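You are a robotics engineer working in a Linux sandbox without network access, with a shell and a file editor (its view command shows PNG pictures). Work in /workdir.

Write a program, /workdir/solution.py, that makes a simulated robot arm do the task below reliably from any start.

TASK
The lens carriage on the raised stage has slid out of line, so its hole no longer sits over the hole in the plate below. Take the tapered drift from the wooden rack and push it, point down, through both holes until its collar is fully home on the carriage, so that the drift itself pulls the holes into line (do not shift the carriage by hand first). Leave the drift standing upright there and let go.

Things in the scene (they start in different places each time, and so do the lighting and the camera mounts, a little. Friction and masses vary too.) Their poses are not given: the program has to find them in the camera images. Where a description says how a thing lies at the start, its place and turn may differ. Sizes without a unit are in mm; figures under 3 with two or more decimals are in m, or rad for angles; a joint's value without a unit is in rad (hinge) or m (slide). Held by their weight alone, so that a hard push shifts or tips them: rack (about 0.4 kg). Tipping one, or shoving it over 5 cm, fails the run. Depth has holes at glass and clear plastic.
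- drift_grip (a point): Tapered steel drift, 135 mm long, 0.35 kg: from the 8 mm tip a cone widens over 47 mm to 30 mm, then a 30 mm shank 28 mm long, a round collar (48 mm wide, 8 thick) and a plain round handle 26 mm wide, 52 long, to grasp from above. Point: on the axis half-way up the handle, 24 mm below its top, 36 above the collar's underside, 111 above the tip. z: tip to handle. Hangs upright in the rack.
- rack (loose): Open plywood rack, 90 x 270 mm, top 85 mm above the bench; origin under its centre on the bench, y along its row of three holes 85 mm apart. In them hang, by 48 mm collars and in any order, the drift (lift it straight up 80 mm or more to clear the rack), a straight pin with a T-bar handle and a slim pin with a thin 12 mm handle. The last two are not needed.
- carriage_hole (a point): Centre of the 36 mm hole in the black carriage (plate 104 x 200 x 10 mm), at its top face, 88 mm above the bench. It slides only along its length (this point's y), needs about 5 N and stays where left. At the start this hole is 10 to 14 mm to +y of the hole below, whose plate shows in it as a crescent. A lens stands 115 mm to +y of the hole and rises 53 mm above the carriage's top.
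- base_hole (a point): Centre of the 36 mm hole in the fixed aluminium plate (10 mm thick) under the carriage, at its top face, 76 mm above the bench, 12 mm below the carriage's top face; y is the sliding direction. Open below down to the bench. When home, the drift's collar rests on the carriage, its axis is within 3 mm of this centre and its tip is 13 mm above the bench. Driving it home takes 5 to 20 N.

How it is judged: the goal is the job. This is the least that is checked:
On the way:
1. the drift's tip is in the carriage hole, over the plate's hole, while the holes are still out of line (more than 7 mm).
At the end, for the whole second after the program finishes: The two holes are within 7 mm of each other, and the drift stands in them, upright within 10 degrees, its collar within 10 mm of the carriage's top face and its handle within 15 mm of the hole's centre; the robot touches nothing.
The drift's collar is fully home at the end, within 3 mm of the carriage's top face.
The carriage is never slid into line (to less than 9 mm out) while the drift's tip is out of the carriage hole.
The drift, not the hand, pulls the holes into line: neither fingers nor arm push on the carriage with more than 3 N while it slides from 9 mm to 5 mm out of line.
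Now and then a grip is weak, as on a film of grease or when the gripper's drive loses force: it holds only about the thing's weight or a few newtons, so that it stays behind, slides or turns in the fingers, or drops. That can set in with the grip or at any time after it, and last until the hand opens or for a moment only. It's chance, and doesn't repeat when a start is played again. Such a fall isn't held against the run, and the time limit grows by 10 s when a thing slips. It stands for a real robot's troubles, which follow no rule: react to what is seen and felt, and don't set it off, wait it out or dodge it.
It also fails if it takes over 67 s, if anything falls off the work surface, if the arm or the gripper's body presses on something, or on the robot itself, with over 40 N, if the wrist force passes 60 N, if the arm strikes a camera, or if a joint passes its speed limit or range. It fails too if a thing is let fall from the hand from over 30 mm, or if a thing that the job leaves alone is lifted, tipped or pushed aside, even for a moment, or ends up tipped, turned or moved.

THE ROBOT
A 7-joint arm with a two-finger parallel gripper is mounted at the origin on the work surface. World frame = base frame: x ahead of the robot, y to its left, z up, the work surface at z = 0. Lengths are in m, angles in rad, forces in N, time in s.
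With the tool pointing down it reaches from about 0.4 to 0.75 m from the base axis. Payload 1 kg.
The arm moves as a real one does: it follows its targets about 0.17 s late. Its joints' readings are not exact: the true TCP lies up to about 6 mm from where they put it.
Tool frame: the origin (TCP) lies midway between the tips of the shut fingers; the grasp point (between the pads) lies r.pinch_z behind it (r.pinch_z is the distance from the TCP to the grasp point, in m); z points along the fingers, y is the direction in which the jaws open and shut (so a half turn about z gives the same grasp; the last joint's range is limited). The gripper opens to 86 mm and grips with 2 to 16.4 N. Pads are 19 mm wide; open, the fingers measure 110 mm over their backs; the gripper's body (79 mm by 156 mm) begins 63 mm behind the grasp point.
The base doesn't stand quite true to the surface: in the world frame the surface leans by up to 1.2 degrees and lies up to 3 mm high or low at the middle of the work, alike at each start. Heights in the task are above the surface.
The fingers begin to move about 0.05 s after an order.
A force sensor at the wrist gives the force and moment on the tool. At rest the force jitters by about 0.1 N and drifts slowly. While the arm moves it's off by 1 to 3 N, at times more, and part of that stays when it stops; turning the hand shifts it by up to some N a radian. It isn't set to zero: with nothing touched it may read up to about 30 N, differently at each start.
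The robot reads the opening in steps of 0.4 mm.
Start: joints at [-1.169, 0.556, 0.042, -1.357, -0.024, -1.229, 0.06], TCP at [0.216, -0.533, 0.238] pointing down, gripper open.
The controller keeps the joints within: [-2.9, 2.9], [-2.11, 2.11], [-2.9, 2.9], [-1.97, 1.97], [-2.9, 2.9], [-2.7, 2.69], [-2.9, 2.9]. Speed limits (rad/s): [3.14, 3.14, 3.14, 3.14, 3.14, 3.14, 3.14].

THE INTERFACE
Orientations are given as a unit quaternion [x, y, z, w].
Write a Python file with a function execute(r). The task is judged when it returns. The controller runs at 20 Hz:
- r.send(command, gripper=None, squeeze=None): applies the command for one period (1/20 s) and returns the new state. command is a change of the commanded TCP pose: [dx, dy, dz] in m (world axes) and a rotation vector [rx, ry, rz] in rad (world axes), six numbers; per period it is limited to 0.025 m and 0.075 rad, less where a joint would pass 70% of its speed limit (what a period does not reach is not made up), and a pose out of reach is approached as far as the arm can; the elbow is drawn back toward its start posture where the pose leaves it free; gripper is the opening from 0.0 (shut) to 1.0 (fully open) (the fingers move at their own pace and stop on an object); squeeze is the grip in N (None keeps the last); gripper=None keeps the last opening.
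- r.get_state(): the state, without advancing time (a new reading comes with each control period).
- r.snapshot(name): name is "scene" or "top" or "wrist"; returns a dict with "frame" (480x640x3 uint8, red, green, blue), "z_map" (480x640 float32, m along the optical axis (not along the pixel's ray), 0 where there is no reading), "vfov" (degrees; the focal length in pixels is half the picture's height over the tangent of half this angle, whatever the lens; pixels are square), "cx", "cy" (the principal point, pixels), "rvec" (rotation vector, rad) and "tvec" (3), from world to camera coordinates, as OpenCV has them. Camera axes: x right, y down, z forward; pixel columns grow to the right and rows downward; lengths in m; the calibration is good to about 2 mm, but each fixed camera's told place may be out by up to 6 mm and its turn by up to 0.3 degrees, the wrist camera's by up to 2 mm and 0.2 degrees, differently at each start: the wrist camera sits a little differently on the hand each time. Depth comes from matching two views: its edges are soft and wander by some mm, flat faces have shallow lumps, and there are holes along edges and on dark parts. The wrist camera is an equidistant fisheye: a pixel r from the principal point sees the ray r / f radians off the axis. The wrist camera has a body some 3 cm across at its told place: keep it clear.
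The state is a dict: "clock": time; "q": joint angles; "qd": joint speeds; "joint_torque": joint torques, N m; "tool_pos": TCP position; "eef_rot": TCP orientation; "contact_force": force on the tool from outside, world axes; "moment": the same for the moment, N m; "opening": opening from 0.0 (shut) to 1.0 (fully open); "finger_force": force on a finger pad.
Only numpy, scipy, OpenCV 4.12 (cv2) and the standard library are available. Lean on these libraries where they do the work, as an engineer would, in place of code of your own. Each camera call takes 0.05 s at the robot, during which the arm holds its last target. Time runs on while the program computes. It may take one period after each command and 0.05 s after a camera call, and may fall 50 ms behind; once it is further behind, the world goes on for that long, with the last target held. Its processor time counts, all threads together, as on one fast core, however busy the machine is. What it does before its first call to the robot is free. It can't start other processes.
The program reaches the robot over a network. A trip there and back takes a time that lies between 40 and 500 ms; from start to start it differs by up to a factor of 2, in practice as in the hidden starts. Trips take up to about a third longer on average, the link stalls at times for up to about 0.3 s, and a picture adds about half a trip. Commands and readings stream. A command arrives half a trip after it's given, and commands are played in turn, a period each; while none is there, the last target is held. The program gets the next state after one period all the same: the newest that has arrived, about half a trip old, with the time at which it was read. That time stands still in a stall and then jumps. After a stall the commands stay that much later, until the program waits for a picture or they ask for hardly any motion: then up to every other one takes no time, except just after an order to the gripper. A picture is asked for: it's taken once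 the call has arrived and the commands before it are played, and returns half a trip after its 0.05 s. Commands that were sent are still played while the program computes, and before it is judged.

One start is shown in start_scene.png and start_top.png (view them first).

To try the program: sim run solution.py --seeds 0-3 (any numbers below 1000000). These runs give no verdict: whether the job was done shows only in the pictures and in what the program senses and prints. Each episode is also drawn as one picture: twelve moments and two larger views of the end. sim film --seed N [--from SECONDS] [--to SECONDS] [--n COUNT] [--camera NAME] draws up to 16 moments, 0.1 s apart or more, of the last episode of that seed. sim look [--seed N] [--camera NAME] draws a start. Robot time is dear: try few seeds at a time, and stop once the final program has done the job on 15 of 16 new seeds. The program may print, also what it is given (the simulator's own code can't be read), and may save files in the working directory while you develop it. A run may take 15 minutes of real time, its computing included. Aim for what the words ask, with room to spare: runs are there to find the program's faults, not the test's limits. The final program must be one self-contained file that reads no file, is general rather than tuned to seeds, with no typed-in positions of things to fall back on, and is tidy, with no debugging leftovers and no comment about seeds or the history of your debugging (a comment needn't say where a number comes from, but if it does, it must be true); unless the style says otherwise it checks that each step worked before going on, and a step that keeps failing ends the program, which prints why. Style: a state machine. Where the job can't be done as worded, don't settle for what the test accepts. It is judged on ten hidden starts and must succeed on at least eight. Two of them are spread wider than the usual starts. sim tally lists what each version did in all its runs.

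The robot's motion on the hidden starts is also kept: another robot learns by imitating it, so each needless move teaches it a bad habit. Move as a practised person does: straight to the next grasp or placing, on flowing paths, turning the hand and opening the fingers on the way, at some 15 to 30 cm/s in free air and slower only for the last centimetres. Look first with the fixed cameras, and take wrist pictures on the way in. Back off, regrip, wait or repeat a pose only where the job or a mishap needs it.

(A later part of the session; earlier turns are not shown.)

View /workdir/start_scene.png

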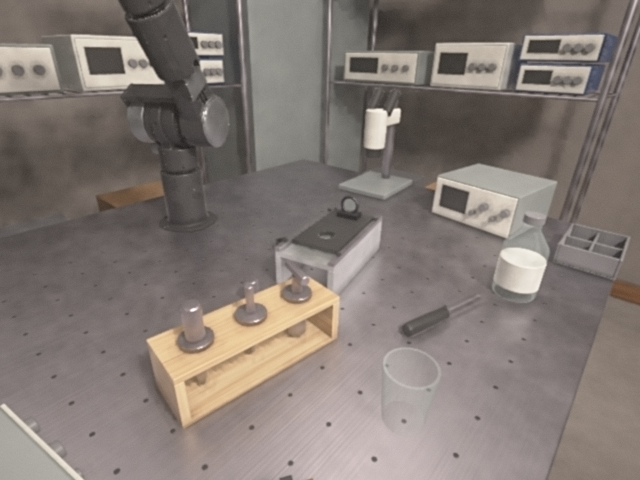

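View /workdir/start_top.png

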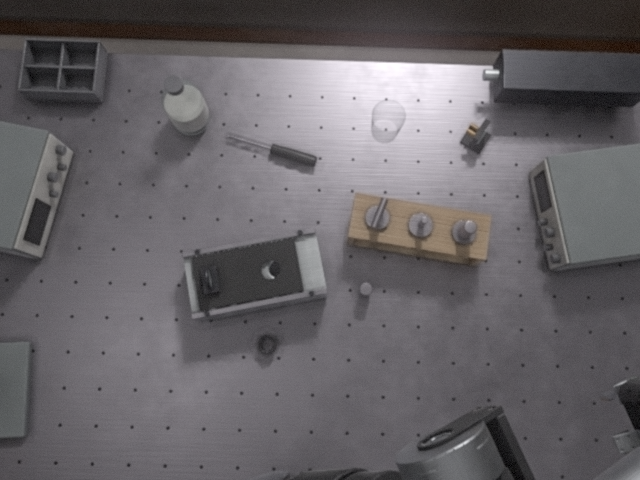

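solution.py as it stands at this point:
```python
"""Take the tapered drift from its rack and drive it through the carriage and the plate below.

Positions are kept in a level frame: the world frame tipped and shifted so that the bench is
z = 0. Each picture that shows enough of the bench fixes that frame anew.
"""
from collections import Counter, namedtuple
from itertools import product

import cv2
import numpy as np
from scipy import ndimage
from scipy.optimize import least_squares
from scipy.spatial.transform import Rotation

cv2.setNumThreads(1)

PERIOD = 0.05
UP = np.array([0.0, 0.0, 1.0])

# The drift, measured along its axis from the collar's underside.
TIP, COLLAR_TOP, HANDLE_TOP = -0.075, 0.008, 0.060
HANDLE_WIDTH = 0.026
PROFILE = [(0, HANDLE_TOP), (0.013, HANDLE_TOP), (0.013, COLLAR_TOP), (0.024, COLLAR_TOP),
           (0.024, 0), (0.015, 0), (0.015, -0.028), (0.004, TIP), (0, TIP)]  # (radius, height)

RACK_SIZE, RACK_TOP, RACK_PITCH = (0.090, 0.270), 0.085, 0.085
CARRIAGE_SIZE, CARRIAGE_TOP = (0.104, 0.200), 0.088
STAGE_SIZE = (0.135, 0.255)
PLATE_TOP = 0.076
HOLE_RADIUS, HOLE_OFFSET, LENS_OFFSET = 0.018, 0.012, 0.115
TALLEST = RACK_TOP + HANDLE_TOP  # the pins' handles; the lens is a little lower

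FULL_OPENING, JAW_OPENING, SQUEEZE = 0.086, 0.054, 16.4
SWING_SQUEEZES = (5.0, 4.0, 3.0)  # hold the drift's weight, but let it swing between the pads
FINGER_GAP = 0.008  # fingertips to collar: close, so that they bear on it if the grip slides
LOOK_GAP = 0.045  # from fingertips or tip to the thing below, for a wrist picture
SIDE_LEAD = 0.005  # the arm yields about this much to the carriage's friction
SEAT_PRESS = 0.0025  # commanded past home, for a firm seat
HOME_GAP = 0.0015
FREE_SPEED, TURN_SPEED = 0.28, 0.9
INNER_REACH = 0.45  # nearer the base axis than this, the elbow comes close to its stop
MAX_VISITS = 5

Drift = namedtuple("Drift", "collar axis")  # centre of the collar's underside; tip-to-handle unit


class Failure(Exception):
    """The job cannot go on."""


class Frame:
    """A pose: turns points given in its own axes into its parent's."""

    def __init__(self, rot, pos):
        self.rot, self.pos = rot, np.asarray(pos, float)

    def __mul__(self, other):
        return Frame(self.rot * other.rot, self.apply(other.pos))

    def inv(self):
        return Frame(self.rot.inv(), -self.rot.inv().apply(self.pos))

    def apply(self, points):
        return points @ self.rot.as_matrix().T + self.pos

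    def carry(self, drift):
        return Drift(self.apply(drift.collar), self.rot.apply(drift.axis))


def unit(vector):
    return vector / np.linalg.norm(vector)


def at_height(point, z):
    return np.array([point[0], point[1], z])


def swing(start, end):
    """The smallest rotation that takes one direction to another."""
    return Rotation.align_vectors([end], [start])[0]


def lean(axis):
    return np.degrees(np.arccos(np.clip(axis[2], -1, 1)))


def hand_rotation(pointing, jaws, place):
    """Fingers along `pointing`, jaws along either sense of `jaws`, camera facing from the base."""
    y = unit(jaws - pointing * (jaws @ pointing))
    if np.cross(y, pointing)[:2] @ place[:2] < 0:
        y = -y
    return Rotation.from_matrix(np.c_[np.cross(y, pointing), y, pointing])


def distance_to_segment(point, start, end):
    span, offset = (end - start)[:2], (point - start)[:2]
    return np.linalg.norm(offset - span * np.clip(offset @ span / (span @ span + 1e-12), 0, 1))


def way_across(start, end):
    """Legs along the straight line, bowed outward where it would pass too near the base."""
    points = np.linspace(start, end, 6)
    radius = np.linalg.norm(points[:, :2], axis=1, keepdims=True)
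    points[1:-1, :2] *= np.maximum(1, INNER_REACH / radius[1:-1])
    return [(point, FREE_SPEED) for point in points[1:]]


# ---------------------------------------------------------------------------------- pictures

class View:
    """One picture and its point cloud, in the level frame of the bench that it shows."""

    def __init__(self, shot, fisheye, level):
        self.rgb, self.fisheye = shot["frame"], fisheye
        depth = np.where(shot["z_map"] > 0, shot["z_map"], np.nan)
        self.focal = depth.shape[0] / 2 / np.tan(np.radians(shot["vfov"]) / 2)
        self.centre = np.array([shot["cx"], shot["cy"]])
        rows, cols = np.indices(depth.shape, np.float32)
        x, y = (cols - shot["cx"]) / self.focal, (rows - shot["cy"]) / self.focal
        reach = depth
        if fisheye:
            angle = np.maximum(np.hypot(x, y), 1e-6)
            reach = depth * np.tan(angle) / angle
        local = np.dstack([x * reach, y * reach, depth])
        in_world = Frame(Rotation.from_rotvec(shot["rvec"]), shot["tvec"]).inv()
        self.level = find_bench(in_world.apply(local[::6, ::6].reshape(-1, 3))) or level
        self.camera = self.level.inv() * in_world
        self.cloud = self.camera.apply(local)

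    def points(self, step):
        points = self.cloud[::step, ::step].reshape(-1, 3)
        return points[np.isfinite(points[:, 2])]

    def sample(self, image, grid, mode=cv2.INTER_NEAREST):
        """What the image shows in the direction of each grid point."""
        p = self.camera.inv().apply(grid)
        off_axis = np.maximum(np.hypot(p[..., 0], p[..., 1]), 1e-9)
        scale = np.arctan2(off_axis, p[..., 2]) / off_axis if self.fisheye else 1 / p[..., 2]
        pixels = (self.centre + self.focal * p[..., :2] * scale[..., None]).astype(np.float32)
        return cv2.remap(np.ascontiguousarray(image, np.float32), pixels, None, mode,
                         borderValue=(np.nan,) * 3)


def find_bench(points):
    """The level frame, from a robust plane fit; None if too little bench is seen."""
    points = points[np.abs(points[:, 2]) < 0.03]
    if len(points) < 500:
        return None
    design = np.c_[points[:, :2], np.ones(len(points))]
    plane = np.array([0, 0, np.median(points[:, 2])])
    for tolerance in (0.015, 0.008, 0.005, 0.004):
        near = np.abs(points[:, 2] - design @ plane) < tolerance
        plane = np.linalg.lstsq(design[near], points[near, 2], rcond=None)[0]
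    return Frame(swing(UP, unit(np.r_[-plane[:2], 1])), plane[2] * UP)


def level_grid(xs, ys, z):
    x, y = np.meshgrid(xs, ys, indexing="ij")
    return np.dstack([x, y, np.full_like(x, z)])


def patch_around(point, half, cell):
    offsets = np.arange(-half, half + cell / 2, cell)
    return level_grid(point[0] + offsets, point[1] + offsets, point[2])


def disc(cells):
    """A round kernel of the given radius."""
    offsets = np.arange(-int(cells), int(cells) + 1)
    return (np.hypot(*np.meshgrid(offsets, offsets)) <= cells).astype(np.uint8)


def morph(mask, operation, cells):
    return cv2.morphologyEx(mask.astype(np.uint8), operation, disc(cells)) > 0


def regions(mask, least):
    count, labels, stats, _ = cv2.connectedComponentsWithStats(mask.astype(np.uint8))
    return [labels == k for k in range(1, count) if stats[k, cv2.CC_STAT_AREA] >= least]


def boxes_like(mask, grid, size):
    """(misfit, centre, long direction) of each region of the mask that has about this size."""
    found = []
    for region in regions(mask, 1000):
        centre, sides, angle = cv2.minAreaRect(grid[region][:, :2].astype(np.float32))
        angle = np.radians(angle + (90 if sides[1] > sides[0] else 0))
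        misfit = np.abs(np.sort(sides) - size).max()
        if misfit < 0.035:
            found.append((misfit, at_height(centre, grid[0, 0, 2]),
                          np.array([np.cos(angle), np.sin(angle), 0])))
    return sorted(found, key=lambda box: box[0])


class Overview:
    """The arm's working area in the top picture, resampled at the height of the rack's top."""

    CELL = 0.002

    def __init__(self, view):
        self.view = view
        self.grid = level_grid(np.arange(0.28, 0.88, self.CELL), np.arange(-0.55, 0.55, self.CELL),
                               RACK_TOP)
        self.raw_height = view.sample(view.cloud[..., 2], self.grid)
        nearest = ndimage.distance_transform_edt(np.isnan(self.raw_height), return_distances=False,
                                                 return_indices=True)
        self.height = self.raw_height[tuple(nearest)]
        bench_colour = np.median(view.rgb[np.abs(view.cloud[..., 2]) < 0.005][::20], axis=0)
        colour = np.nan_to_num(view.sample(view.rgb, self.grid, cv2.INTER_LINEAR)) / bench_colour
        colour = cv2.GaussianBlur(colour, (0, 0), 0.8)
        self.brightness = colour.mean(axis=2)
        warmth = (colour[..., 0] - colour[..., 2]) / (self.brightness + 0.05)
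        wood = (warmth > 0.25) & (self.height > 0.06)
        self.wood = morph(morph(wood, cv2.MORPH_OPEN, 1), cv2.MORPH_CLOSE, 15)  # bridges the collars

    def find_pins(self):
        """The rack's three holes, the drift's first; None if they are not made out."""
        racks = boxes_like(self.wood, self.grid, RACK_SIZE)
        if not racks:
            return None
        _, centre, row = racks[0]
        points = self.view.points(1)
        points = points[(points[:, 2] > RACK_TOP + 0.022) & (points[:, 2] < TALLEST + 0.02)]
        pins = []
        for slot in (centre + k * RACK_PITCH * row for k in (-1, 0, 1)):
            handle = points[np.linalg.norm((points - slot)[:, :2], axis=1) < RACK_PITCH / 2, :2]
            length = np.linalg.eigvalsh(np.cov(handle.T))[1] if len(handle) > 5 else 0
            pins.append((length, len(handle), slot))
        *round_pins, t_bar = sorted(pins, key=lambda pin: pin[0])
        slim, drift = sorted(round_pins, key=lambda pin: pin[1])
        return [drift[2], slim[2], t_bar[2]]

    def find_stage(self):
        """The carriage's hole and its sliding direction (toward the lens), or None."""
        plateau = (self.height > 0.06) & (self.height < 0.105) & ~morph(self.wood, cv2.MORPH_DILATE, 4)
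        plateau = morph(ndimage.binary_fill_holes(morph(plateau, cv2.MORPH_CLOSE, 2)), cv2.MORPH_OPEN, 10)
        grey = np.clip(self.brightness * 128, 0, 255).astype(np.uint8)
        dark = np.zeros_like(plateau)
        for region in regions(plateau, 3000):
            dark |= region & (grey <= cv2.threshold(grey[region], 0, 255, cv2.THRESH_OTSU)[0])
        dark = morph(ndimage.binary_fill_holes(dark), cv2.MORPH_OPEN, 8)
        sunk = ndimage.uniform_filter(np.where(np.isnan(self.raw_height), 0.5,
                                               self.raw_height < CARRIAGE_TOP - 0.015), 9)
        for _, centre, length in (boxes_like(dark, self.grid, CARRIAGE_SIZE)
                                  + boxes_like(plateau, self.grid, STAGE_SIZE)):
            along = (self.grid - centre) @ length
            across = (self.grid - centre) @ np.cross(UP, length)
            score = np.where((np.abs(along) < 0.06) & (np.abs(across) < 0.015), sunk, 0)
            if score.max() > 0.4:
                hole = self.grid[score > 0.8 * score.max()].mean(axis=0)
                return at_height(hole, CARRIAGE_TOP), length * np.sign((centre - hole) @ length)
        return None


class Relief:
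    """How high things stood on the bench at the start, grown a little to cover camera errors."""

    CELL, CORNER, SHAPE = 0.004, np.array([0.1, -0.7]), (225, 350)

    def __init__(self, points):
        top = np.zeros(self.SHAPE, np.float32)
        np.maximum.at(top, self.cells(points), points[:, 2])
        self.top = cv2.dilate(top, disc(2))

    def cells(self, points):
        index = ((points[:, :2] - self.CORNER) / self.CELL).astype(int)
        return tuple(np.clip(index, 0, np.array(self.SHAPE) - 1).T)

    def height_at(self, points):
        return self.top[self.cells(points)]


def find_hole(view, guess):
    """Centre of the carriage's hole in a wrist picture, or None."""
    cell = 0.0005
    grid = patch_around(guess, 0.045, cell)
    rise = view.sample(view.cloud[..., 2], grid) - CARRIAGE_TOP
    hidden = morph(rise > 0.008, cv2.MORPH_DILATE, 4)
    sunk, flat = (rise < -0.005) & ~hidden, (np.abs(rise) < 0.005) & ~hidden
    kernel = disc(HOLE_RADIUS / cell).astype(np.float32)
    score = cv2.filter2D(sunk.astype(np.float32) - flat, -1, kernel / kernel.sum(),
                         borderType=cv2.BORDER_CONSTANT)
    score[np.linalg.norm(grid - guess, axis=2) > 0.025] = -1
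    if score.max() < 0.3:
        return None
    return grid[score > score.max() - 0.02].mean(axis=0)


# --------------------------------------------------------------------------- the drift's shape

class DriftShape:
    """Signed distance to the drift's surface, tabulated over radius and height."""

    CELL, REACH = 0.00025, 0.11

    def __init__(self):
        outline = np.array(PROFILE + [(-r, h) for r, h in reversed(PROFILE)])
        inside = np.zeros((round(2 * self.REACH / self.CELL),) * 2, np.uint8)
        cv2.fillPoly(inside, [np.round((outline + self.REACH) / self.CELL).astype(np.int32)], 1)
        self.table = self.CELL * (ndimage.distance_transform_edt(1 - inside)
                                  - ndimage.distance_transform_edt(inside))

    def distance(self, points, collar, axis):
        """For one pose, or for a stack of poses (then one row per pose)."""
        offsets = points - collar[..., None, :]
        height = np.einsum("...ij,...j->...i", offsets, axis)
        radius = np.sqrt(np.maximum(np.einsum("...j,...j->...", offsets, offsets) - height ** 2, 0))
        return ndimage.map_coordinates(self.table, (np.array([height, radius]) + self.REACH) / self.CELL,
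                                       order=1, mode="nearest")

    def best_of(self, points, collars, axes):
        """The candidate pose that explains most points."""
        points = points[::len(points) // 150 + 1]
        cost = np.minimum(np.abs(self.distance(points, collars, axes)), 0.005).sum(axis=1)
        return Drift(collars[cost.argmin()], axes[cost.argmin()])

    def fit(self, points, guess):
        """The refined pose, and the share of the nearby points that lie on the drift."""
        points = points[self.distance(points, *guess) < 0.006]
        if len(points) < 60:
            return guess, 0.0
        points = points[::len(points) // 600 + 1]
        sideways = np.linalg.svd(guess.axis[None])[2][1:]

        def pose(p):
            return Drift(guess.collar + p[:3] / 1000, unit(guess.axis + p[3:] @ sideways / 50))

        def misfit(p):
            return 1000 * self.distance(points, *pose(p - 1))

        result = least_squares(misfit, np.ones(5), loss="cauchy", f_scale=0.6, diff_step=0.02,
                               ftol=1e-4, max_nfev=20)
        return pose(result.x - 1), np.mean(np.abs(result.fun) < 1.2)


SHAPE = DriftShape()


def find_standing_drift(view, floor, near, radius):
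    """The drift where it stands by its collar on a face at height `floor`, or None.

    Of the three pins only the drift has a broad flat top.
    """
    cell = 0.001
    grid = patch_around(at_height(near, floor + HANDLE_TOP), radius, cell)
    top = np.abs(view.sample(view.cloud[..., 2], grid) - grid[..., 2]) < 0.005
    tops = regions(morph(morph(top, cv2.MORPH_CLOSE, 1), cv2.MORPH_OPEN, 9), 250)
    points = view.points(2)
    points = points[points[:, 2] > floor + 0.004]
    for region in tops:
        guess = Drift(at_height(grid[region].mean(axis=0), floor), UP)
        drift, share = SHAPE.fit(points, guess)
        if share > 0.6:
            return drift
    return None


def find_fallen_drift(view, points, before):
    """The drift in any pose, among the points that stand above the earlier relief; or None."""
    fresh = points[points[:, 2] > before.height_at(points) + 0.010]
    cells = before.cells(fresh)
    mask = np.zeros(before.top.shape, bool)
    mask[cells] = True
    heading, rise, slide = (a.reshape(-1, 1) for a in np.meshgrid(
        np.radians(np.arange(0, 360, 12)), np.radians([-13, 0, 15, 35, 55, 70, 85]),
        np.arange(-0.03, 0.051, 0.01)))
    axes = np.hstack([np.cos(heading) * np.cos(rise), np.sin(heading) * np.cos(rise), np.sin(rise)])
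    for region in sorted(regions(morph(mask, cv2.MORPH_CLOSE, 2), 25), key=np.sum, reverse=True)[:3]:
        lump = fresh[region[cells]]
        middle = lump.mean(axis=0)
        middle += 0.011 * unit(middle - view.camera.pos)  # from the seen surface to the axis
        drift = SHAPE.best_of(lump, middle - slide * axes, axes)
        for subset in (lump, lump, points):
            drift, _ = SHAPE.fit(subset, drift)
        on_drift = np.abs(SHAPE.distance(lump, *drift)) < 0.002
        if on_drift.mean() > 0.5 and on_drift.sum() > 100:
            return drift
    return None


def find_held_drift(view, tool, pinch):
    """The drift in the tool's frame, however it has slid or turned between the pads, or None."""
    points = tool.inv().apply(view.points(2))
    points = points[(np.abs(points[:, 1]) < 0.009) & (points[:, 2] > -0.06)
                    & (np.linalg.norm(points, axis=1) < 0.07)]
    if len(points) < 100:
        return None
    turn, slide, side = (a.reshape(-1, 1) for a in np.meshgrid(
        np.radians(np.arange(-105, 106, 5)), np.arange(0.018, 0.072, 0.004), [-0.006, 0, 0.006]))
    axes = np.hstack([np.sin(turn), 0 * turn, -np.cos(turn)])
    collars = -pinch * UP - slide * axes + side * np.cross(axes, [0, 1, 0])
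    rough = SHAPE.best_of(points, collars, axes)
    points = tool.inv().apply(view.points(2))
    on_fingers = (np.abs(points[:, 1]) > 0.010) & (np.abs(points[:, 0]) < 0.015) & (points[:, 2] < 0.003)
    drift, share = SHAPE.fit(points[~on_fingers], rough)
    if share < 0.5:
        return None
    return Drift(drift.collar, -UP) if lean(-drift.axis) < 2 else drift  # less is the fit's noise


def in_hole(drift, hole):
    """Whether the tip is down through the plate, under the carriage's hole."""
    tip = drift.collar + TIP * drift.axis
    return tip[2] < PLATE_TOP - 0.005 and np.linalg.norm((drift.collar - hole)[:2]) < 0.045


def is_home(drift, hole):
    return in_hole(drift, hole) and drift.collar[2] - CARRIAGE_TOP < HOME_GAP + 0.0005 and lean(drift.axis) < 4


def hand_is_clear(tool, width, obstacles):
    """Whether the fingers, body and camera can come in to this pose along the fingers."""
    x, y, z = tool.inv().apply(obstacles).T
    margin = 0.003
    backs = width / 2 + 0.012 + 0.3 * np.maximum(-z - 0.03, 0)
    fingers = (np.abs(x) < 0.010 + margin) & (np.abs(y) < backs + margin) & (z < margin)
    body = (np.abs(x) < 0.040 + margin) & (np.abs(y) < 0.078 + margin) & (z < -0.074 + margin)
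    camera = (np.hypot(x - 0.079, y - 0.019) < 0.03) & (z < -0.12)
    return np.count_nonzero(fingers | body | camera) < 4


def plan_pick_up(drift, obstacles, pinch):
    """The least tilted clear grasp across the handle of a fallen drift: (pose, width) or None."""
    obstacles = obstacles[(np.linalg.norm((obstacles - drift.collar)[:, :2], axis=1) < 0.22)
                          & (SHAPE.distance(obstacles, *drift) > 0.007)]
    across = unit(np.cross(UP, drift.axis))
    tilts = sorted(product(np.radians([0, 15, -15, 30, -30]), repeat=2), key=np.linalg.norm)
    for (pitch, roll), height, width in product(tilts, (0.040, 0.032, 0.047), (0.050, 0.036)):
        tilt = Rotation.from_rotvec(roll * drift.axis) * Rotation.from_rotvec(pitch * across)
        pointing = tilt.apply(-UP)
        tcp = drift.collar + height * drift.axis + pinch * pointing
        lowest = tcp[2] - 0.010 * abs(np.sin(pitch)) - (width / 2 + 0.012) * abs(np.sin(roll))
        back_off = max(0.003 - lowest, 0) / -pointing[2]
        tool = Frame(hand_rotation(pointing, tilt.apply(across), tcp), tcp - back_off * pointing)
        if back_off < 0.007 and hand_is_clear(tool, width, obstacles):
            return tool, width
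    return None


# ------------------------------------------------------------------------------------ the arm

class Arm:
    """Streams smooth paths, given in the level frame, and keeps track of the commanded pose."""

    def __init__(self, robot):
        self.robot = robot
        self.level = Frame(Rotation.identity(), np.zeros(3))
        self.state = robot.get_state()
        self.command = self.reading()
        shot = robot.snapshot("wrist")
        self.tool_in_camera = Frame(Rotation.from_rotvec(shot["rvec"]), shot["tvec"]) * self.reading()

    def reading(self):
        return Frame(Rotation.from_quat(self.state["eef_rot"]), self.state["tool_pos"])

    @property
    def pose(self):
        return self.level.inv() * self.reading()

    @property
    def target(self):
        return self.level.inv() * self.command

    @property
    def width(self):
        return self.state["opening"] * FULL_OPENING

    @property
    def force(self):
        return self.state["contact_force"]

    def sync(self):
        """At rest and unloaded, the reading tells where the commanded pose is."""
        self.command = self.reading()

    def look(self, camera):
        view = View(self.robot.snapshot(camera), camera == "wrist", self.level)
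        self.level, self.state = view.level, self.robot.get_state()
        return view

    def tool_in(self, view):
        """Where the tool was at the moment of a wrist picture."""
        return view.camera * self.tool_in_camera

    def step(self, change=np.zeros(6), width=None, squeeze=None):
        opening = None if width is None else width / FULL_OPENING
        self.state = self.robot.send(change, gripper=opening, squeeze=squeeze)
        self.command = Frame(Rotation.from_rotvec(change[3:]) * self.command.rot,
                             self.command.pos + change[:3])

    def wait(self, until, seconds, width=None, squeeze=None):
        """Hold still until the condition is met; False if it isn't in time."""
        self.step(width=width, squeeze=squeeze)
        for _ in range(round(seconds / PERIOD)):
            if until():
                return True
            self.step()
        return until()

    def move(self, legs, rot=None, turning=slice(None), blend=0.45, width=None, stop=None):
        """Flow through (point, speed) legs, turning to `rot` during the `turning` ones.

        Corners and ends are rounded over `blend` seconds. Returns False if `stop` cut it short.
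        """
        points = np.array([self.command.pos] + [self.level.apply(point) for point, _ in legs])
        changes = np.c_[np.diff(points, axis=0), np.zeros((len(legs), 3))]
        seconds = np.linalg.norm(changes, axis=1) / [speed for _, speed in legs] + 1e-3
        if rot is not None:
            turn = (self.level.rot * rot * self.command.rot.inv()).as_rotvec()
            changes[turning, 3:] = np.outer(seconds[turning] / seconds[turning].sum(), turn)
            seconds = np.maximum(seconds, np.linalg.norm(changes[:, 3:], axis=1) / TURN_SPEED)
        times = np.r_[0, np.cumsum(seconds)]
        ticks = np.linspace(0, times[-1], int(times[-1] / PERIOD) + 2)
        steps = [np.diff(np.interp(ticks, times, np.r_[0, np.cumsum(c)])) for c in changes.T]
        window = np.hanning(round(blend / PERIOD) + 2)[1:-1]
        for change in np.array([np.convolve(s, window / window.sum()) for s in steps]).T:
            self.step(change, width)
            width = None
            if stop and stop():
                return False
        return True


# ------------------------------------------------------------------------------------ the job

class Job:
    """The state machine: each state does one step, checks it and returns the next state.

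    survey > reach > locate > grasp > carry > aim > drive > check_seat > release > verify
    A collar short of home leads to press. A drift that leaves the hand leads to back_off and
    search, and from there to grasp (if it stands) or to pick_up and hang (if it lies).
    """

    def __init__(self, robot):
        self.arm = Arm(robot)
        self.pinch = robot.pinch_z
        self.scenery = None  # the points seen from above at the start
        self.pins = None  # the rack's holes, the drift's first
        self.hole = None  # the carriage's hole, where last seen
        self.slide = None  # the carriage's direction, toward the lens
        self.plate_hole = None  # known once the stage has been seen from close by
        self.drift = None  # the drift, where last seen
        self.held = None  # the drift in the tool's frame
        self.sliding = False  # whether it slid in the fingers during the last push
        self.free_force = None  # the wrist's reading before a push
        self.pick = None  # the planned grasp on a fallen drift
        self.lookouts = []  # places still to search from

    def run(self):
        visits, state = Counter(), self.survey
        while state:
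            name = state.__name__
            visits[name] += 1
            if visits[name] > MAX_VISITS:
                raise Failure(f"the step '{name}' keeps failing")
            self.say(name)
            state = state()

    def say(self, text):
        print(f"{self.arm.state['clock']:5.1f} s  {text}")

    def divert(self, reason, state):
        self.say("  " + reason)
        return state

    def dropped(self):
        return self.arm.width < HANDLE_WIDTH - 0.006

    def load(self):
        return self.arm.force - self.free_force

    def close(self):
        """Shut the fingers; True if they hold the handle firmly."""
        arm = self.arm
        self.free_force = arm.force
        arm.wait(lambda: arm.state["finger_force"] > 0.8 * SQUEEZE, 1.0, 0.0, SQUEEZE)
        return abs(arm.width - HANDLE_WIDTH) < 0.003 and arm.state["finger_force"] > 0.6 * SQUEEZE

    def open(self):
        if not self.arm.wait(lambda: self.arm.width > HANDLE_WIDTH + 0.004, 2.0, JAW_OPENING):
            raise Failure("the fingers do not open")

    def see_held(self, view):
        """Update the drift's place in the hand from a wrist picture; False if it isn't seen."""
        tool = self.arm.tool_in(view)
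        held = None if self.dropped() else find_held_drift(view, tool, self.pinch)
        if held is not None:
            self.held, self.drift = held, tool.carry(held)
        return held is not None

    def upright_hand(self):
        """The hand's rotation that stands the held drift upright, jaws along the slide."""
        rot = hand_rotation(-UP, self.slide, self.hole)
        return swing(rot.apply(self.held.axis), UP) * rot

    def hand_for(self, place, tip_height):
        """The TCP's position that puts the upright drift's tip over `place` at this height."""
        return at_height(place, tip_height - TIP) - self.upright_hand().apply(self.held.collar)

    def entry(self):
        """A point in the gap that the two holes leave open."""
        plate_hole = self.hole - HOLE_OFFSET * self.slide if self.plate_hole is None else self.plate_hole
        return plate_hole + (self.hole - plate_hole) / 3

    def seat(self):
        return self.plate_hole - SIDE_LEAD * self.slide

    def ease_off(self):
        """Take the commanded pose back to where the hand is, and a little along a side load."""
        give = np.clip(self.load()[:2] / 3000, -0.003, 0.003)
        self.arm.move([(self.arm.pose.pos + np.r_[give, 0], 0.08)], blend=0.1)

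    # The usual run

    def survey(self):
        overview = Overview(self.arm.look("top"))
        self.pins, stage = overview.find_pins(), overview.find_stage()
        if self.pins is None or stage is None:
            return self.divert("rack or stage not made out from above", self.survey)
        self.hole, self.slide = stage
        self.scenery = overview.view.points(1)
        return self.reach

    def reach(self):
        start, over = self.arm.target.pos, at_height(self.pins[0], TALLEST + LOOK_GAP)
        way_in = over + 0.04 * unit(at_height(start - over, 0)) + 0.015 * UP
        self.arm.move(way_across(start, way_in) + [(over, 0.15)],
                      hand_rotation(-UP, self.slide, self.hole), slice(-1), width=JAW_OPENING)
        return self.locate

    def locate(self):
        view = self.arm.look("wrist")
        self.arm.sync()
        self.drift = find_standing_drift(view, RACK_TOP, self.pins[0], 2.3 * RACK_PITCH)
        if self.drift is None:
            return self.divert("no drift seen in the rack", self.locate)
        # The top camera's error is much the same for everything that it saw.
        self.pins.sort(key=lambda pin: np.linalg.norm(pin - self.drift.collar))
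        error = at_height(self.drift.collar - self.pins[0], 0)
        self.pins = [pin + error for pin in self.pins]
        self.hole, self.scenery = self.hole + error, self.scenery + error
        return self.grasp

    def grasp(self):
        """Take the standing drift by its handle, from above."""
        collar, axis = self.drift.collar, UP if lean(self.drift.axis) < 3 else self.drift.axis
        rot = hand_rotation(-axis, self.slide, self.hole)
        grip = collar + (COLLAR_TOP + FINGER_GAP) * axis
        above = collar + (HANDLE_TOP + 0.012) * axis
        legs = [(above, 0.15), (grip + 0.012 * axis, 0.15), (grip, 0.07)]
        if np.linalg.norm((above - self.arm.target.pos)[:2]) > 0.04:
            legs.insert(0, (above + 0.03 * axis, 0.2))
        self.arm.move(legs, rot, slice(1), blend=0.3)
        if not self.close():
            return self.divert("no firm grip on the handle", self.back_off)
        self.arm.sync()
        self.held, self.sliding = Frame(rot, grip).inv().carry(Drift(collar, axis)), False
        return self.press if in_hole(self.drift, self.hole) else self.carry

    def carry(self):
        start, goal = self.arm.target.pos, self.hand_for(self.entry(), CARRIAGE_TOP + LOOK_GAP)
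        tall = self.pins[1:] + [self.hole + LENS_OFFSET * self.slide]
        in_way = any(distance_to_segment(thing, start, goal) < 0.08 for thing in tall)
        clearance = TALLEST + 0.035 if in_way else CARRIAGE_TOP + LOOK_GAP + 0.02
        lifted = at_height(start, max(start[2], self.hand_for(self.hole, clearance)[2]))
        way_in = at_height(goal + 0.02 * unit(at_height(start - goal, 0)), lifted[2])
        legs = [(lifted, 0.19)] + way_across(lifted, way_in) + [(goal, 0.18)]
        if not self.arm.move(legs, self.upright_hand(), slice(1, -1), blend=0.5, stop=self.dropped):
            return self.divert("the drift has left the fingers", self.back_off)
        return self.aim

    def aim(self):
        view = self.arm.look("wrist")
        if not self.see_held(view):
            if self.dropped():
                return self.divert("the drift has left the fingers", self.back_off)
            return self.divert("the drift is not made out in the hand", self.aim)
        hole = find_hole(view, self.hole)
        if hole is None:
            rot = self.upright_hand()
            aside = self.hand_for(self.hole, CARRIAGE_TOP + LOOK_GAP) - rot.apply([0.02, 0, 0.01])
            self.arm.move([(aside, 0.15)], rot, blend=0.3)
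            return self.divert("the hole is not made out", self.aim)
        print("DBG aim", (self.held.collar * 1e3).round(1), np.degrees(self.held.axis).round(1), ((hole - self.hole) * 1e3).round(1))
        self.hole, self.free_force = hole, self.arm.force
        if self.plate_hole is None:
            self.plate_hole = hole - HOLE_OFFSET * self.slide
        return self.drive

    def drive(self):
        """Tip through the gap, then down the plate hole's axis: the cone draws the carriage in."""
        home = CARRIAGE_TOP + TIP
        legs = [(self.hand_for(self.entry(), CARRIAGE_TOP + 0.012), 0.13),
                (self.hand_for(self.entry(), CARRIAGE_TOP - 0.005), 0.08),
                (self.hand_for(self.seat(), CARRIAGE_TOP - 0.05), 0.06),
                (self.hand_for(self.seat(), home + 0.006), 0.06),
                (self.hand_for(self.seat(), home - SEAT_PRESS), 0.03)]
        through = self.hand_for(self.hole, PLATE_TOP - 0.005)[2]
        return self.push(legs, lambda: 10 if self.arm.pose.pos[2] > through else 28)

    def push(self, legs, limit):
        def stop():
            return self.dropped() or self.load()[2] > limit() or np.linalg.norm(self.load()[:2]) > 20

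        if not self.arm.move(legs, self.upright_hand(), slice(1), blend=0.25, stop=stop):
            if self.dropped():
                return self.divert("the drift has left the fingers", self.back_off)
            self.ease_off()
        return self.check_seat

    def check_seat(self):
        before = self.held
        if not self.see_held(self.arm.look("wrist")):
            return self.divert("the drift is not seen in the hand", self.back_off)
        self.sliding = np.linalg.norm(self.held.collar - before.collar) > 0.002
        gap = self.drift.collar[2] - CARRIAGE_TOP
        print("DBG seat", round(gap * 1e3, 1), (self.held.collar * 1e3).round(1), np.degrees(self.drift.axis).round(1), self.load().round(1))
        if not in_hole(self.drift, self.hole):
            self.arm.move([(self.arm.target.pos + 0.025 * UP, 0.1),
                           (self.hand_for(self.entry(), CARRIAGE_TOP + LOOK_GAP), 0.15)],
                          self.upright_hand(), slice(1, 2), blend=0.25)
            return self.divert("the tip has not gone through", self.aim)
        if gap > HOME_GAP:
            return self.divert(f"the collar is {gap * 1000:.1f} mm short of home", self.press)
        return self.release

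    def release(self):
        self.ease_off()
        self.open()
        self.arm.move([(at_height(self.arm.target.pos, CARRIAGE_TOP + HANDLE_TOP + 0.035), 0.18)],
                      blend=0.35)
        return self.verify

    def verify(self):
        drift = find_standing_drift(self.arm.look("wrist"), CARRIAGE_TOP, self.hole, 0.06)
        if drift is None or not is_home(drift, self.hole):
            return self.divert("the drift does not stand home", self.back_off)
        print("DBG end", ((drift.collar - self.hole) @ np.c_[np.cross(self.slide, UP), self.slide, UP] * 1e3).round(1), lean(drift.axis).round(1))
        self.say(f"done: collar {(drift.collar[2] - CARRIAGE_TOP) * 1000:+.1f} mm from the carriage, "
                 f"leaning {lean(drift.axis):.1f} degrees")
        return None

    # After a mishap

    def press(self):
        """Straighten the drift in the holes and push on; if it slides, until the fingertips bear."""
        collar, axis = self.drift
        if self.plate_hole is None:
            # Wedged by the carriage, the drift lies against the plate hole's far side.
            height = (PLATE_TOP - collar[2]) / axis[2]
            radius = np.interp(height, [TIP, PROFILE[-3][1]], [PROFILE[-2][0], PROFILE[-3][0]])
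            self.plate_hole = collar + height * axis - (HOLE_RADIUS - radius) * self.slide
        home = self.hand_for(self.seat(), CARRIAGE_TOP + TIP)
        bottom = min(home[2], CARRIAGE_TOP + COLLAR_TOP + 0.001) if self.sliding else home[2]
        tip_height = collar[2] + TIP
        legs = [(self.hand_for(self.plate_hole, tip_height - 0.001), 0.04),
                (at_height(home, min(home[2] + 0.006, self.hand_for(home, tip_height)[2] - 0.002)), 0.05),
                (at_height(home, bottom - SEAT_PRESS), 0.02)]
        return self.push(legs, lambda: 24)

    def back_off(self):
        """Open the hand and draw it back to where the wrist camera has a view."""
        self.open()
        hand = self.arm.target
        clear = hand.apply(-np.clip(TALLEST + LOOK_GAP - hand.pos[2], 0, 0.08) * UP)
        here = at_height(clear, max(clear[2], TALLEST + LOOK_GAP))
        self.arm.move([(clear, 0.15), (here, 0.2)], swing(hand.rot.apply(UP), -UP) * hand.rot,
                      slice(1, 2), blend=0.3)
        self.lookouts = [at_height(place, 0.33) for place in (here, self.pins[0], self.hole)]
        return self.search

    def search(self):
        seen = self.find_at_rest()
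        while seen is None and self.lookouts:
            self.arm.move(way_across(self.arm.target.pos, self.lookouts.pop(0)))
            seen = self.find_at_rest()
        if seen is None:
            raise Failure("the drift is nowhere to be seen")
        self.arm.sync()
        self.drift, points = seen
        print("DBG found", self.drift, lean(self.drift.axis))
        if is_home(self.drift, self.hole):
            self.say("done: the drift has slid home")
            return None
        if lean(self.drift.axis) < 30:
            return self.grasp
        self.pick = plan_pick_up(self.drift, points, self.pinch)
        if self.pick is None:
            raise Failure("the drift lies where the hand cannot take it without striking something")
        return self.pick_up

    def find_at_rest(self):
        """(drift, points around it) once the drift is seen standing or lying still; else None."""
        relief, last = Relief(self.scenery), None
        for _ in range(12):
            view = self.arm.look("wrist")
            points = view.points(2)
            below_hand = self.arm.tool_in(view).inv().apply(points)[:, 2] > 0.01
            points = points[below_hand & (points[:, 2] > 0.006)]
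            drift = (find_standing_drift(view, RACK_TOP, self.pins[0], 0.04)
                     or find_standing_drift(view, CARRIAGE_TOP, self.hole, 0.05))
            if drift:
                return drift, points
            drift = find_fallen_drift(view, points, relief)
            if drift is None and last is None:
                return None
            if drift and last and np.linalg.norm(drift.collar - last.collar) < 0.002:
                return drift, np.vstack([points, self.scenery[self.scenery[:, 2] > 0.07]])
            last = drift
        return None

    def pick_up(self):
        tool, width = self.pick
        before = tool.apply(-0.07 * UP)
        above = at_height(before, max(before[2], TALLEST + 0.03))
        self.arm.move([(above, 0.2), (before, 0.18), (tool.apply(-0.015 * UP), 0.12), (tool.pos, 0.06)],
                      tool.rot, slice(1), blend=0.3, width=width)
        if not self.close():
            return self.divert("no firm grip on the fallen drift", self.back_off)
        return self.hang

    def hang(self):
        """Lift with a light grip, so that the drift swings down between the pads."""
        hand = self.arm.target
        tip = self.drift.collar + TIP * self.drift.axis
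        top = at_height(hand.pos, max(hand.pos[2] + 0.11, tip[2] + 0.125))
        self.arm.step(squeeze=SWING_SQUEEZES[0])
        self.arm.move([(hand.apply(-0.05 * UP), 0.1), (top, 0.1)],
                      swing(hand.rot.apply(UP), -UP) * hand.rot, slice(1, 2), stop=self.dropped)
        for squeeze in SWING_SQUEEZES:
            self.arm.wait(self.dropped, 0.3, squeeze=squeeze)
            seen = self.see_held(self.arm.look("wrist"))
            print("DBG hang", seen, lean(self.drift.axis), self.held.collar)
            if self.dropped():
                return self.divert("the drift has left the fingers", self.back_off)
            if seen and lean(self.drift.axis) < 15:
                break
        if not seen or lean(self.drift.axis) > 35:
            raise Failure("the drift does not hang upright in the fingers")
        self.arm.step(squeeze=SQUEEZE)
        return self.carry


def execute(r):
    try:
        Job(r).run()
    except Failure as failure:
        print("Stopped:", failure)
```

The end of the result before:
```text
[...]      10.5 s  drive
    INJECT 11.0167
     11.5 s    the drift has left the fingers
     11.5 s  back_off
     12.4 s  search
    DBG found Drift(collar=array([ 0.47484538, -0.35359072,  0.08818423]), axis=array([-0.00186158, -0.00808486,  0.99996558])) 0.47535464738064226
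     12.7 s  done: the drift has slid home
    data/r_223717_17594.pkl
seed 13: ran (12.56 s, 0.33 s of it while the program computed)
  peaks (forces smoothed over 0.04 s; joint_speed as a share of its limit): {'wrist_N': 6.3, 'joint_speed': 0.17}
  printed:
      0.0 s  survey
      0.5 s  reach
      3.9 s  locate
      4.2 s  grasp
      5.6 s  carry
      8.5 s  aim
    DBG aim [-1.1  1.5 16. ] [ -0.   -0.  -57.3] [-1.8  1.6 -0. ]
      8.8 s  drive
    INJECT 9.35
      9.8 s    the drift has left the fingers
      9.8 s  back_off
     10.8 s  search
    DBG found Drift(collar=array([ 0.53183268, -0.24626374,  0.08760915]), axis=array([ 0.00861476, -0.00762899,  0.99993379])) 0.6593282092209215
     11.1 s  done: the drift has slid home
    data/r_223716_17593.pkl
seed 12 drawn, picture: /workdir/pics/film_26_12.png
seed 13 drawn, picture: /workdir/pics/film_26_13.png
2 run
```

```bash
cd /workdir; cat > t5.py <<'E'
from solution import *
import pickle
np.set_printoptions(precision=3,suppress=True)
I=Frame(Rotation.identity(),np.zeros(3))
log,pics=pickle.load(open('data/r_223657_14344.pkl','rb'))
s=pics[0][2];shot=pics[0][1];tic=Frame(Rotation.from_rotvec(shot["rvec"]), shot["tvec"])*Frame(Rotation.from_quat(s['eef_rot']),s['tool_pos'])
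sc=View(pics[1][1],False,I).points(1);v=View(pics[-1][1],True,I);p=v.points(2);p=p[((v.camera*tic).inv().apply(p)[:,2]>.01)&(p[:,2]>.006)]
d=find_fallen_drift(v,p,Relief(sc));print(d)
tcp=d.collar+.04*d.axis-.0115*UP;tool=Frame(hand_rotation(-UP,np.cross(UP,d.axis),tcp),tcp)
for name,P in(('wrist',p),('top',sc[sc[:,2]>.07])):
    P=P[(np.linalg.norm((P-d.collar)[:,:2],axis=1)<.22)&(SHAPE.distance(P,*d)>.007)]
    bad=np.array([q for q in P[np.linalg.norm((P-tcp)[:,:2],axis=1)<.12] if not hand_is_clear(tool,.05,np.tile(q,(4,1)))]);print(name,len(bad),len(bad) and (bad[::len(bad)//10+1],SHAPE.distance(bad,*d).max()))
E
python3 t5.py
```

```text
Drift(collar=array([ 0.51 , -0.062,  0.022]), axis=array([ 0.29 , -0.921,  0.259]))
wrist 31 (array([[ 0.513, -0.069,  0.182],
       [ 0.518, -0.178,  0.227],
       [ 0.5  , -0.18 ,  0.195],
       [ 0.539, -0.11 ,  0.259],
       [ 0.521, -0.168,  0.251],
       [ 0.523, -0.103,  0.246],
       [ 0.51 , -0.097,  0.234],
       [ 0.506, -0.094,  0.233]]), np.float64(0.10879165868760345))
top 0 0
```

```bash
cd /workdir; python3 - <<'E'
s=open('solution.py').read()
def rep(a,b):
    global s
    assert s.count(a)==1,a
    s=s.replace(a,b)
rep('''    def sample(self, image, grid''','''    def solid_points(self, step):
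        """The points, less those smeared along the ray at an edge in depth."""
        z = self.cloud[..., 2].astype(np.float32)
        kernel = np.ones((5, 5))
        spread = cv2.dilate(np.nan_to_num(z, nan=-1), kernel) - cv2.erode(np.nan_to_num(z, nan=1), kernel)
        return self.cloud[::step, ::step][((spread < 0.02) & np.isfinite(z))[::step, ::step]]

    def sample(self, image, grid''')
rep('''            points = view.points(2)
            below_hand = self.arm.tool_in(view).inv().apply(points)[:, 2] > 0.01
''','''            points = view.solid_points(2)
            below_hand = self.arm.tool_in(view).inv().apply(points)[:, 2] > 0.03
''')
rep("        self.scenery = overview.view.points(1)\n","        points = overview.view.points(1)\n        self.scenery = points[points[:, 2] < 0.19]  # anything higher is the arm\n")
rep("SHAPE.distance(obstacles, *drift) > 0.007","SHAPE.distance(obstacles, *drift) > 0.010")
open('solution.py','w').write(s)
E
sed -i 's/v.points(2)/v.solid_points(2)/; s/>.01)/>.03)/' t5.py; python3 t5.py
cat > mk.sh <<'E'
mk(){ (cat solution.py hook.py; echo "MODE=$2"; cat wrap.py) > dev_$1.py; }
mk mid "('carry',lambda j,st,k:_frac(j,st)>.3,.4,3)"
mk late "('carry',lambda j,st,k:_frac(j,st)>.7,.4,3)"
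mk early "('carry',lambda j,st,k:_frac(j,st)>.02,.4,3)"
mk slide "('carry',lambda j,st,k:_frac(j,st)>.3,.305,1)"
mk stay "('carry',lambda j,st,k:k==0,.36,12)"
mk inhole "('drive',lambda j,st,k:k==8,.4,3)"
mk loose "('drive',lambda j,st,k:k==18,.33,20)"
cat solution.py wrap.py > dev.py
E
. ./mk.sh; F='survey|reach$|locate$|printed|drawn'; (sim run dev_mid.py --seeds 7; sim run dev_late.py --seeds 14-15; sim run dev_early.py --seeds 16-17; sim run dev_slide.py --seeds 18;  sim run dev_loose.py --seeds 19) | grep -Ev "$F"
```

```text
Drift(collar=array([ 0.512, -0.069,  0.023]), axis=array([-0.271,  0.938, -0.217]))
wrist 1 (array([[ 0.483, -0.039,  0.007]]), np.float64(0.008356678440347395))
top 0 0
seed 7: ran (28.89 s, 0.42 s of it while the program computed)
  peaks (forces smoothed over 0.04 s; joint_speed as a share of its limit): {'wrist_N': 13.02, 'joint_speed': 0.35}
      4.3 s  grasp
      5.7 s  carry
    INJECT 7.8
      8.3 s    the drift has left the fingers
      8.3 s  back_off
      9.0 s  search
    DBG found Drift(collar=array([ 0.51127786, -0.06844222,  0.02300676]), axis=array([-0.30820988,  0.92870245, -0.20619996])) 101.89975268169381
      9.5 s  pick_up
     12.7 s    no firm grip on the fallen drift
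     12.7 s  back_off
     14.3 s  search
    DBG found Drift(collar=array([ 0.50835491, -0.0608202 ,  0.02214424]), axis=array([ 0.27587538, -0.92532049,  0.26014373])) 74.92140924135497
     15.4 s  pick_up
     17.6 s  hang
    DBG hang True 7.630794627229035 [-0.00166287  0.00025707  0.03423965]
     19.9 s  carry
     22.7 s  aim
     23.5 s    the hole is not made out
     23.5 s  aim
    DBG aim [-1.5  0.1 34.4] [  7.3   0.1 -56.8] [-8.5 -3.3  0. ]
     23.8 s  drive
     25.9 s  check_seat
    DBG seat -0.2 [-1.3 -0.3 34.5] [-0.4 -1.2 57.3] [-2.5  8.9  8.9]
     26.1 s  release
     27.2 s  verify
    DBG end [ -1.  -13.1  -0.8] 1.0
     27.4 s  done: collar -0.8 mm from the carriage, leaning 1.0 degrees
    data/r_223795_19308.pkl
1 run
seed 14: ran (26.09 s, 0.85 s of it while the program computed)
  peaks (forces smoothed over 0.04 s; joint_speed as a share of its limit): {'wrist_N': 11.8, 'joint_speed': 0.21}
      4.5 s  grasp
      6.0 s  carry
    INJECT 8.8083
      9.3 s    the drift has left the fingers
      9.3 s  back_off
     10.1 s  search
    DBG found Drift(collar=array([ 0.45448971, -0.53197405,  0.02159575]), axis=array([-0.54006755,  0.80460914,  0.24684242])) 75.70925869382415
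     12.1 s  pick_up
     15.4 s  hang
    DBG hang True 12.28318968646757 [0.00547536 0.00108902 0.02792197]
     17.7 s  carry
     20.4 s  aim
    DBG aim [ 5.7  0.8 28. ] [-12.5   0.  -55.9] [-7.  -2.8 -0. ]
     20.7 s  drive
     22.8 s  check_seat
    DBG seat 0.1 [ 6.   0.5 27.9] [ 0.3 -1.2 57.3] [-3.9  6.6  9.9]
     23.1 s  release
     24.3 s  verify
    DBG end [ -1.9 -14.2   0. ] 0.5
     24.6 s  done: collar +0.0 mm from the carriage, leaning 0.5 degrees
    data/r_223834_20395.pkl
seed 15: ran (3.13 s, 0.49 s of it while the program computed)
  peaks (forces smoothed over 0.04 s; joint_speed as a share of its limit): {'wrist_N': 0.21, 'joint_speed': 0.0}
      0.4 s    rack or stage not made out from above
      0.7 s    rack or stage not made out from above
      1.1 s    rack or stage not made out from above
      1.4 s    rack or stage not made out from above
      1.6 s    rack or stage not made out from above
    data/r_223804_20396.pkl
2 run
seed 16: ran (22.79 s, 0.23 s of it while the program computed)
  peaks (forces smoothed over 0.04 s; joint_speed as a share of its limit): {'wrist_N': 11.74, 'joint_speed': 0.25}
      4.7 s  grasp
      6.1 s  carry
    INJECT 7.5917
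      8.0 s    the drift has left the fingers
      8.0 s  back_off
      8.7 s  search
    DBG found Drift(collar=array([0.55752055, 0.18293717, 0.02221754]), axis=array([-0.64589544, -0.7190786 ,  0.25640797])) 75.14296997314483
      9.2 s  pick_up
     12.0 s  hang
    DBG hang True 8.460329133126946 [0.00432685 0.00014252 0.03085765]
     14.3 s  carry
     17.5 s  aim
    DBG aim [ 4.5  0.4 30.9] [ -8.9  -0.2 -56.6] [-9.5 -4.6  0. ]
     17.7 s  drive
     19.8 s  check_seat
    DBG seat -0.1 [ 5.1  0.2 30.9] [-0.4 -0.1 57.3] [-1.7  6.3  9.7]
     20.0 s  release
     21.2 s  verify
    DBG end [ -0.4 -15.3  -0.3] 0.4
     21.4 s  done: collar -0.3 mm from the carriage, leaning 0.4 degrees
    data/r_223865_21702.pkl
seed 17: ran (19.86 s, 0.84 s of it while the program computed)
  peaks (forces smoothed over 0.04 s; joint_speed as a share of its limit): {'wrist_N': 6.32, 'joint_speed': 0.21}
      2.7 s  grasp
      4.1 s  carry
    INJECT 5.4833
      5.9 s    the drift has left the fingers
      5.9 s  back_off
      6.6 s  search
    DBG found Drift(collar=array([0.6570529 , 0.04197977, 0.0215005 ]), axis=array([-0.96884735, -0.01289678,  0.24732263])) 75.6808645784743
      7.8 s  pick_up
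     10.5 s  hang
    DBG hang True 0.054984484484240904 [-0.00302696  0.00064797  0.03197076]
     12.9 s  carry
     14.5 s  aim
    DBG aim [-2.7  0.8 32.1] [ -0.   -0.  -57.3] [ 7.  10.9  0. ]
     14.7 s  drive
     16.8 s  check_seat
    DBG seat -0.6 [-2.9  0.3 32.2] [ 0.  -0.2 57.3] [-1.3  4.6  6. ]
     17.1 s  release
     18.2 s  verify
    DBG end [ -1.1 -12.5  -0.5] 0.1
     18.4 s  done: collar -0.5 mm from the carriage, leaning 0.1 degrees
    data/r_223863_21703.pkl
2 run
seed 18: ran (15.58 s, 0.25 s of it while the program computed)
  peaks (forces smoothed over 0.04 s; joint_speed as a share of its limit): {'wrist_N': 19.06, 'joint_speed': 0.2}
      4.7 s  grasp
      6.1 s  carry
    INJECT 8.225
      9.8 s  aim
    DBG aim [-0.   0.5 15.9] [ -0.   -0.  -57.3] [-2.2 -3.3  0. ]
     10.1 s  drive
     12.3 s  check_seat
    DBG seat -0.0 [ 0.3  0.7 15.8] [ 0.2 -0.5 57.3] [-2.8  9.6 14.4]
     12.6 s  release
     13.9 s  verify
    DBG end [ -1.  -11.6  -0.2] 0.6
     14.2 s  done: collar -0.2 mm from the carriage, leaning 0.6 degrees
    data/r_223888_23784.pkl
1 run
seed 19: stopped at 12.82 s: the force at the wrist passed 60 N (12.82 s, 0.24 s of it while the program computed)
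  peaks (forces smoothed over 0.04 s; joint_speed as a share of its limit): {'wrist_N': 60.29, 'joint_speed': 0.21}
      5.0 s  grasp
      6.5 s  carry
     10.7 s  aim
    DBG aim [-2.   0.  15.3] [ -0.   -0.  -57.3] [-10.8  -3.4   0. ]
     11.0 s  drive
    INJECT 11.9833
1 run
```

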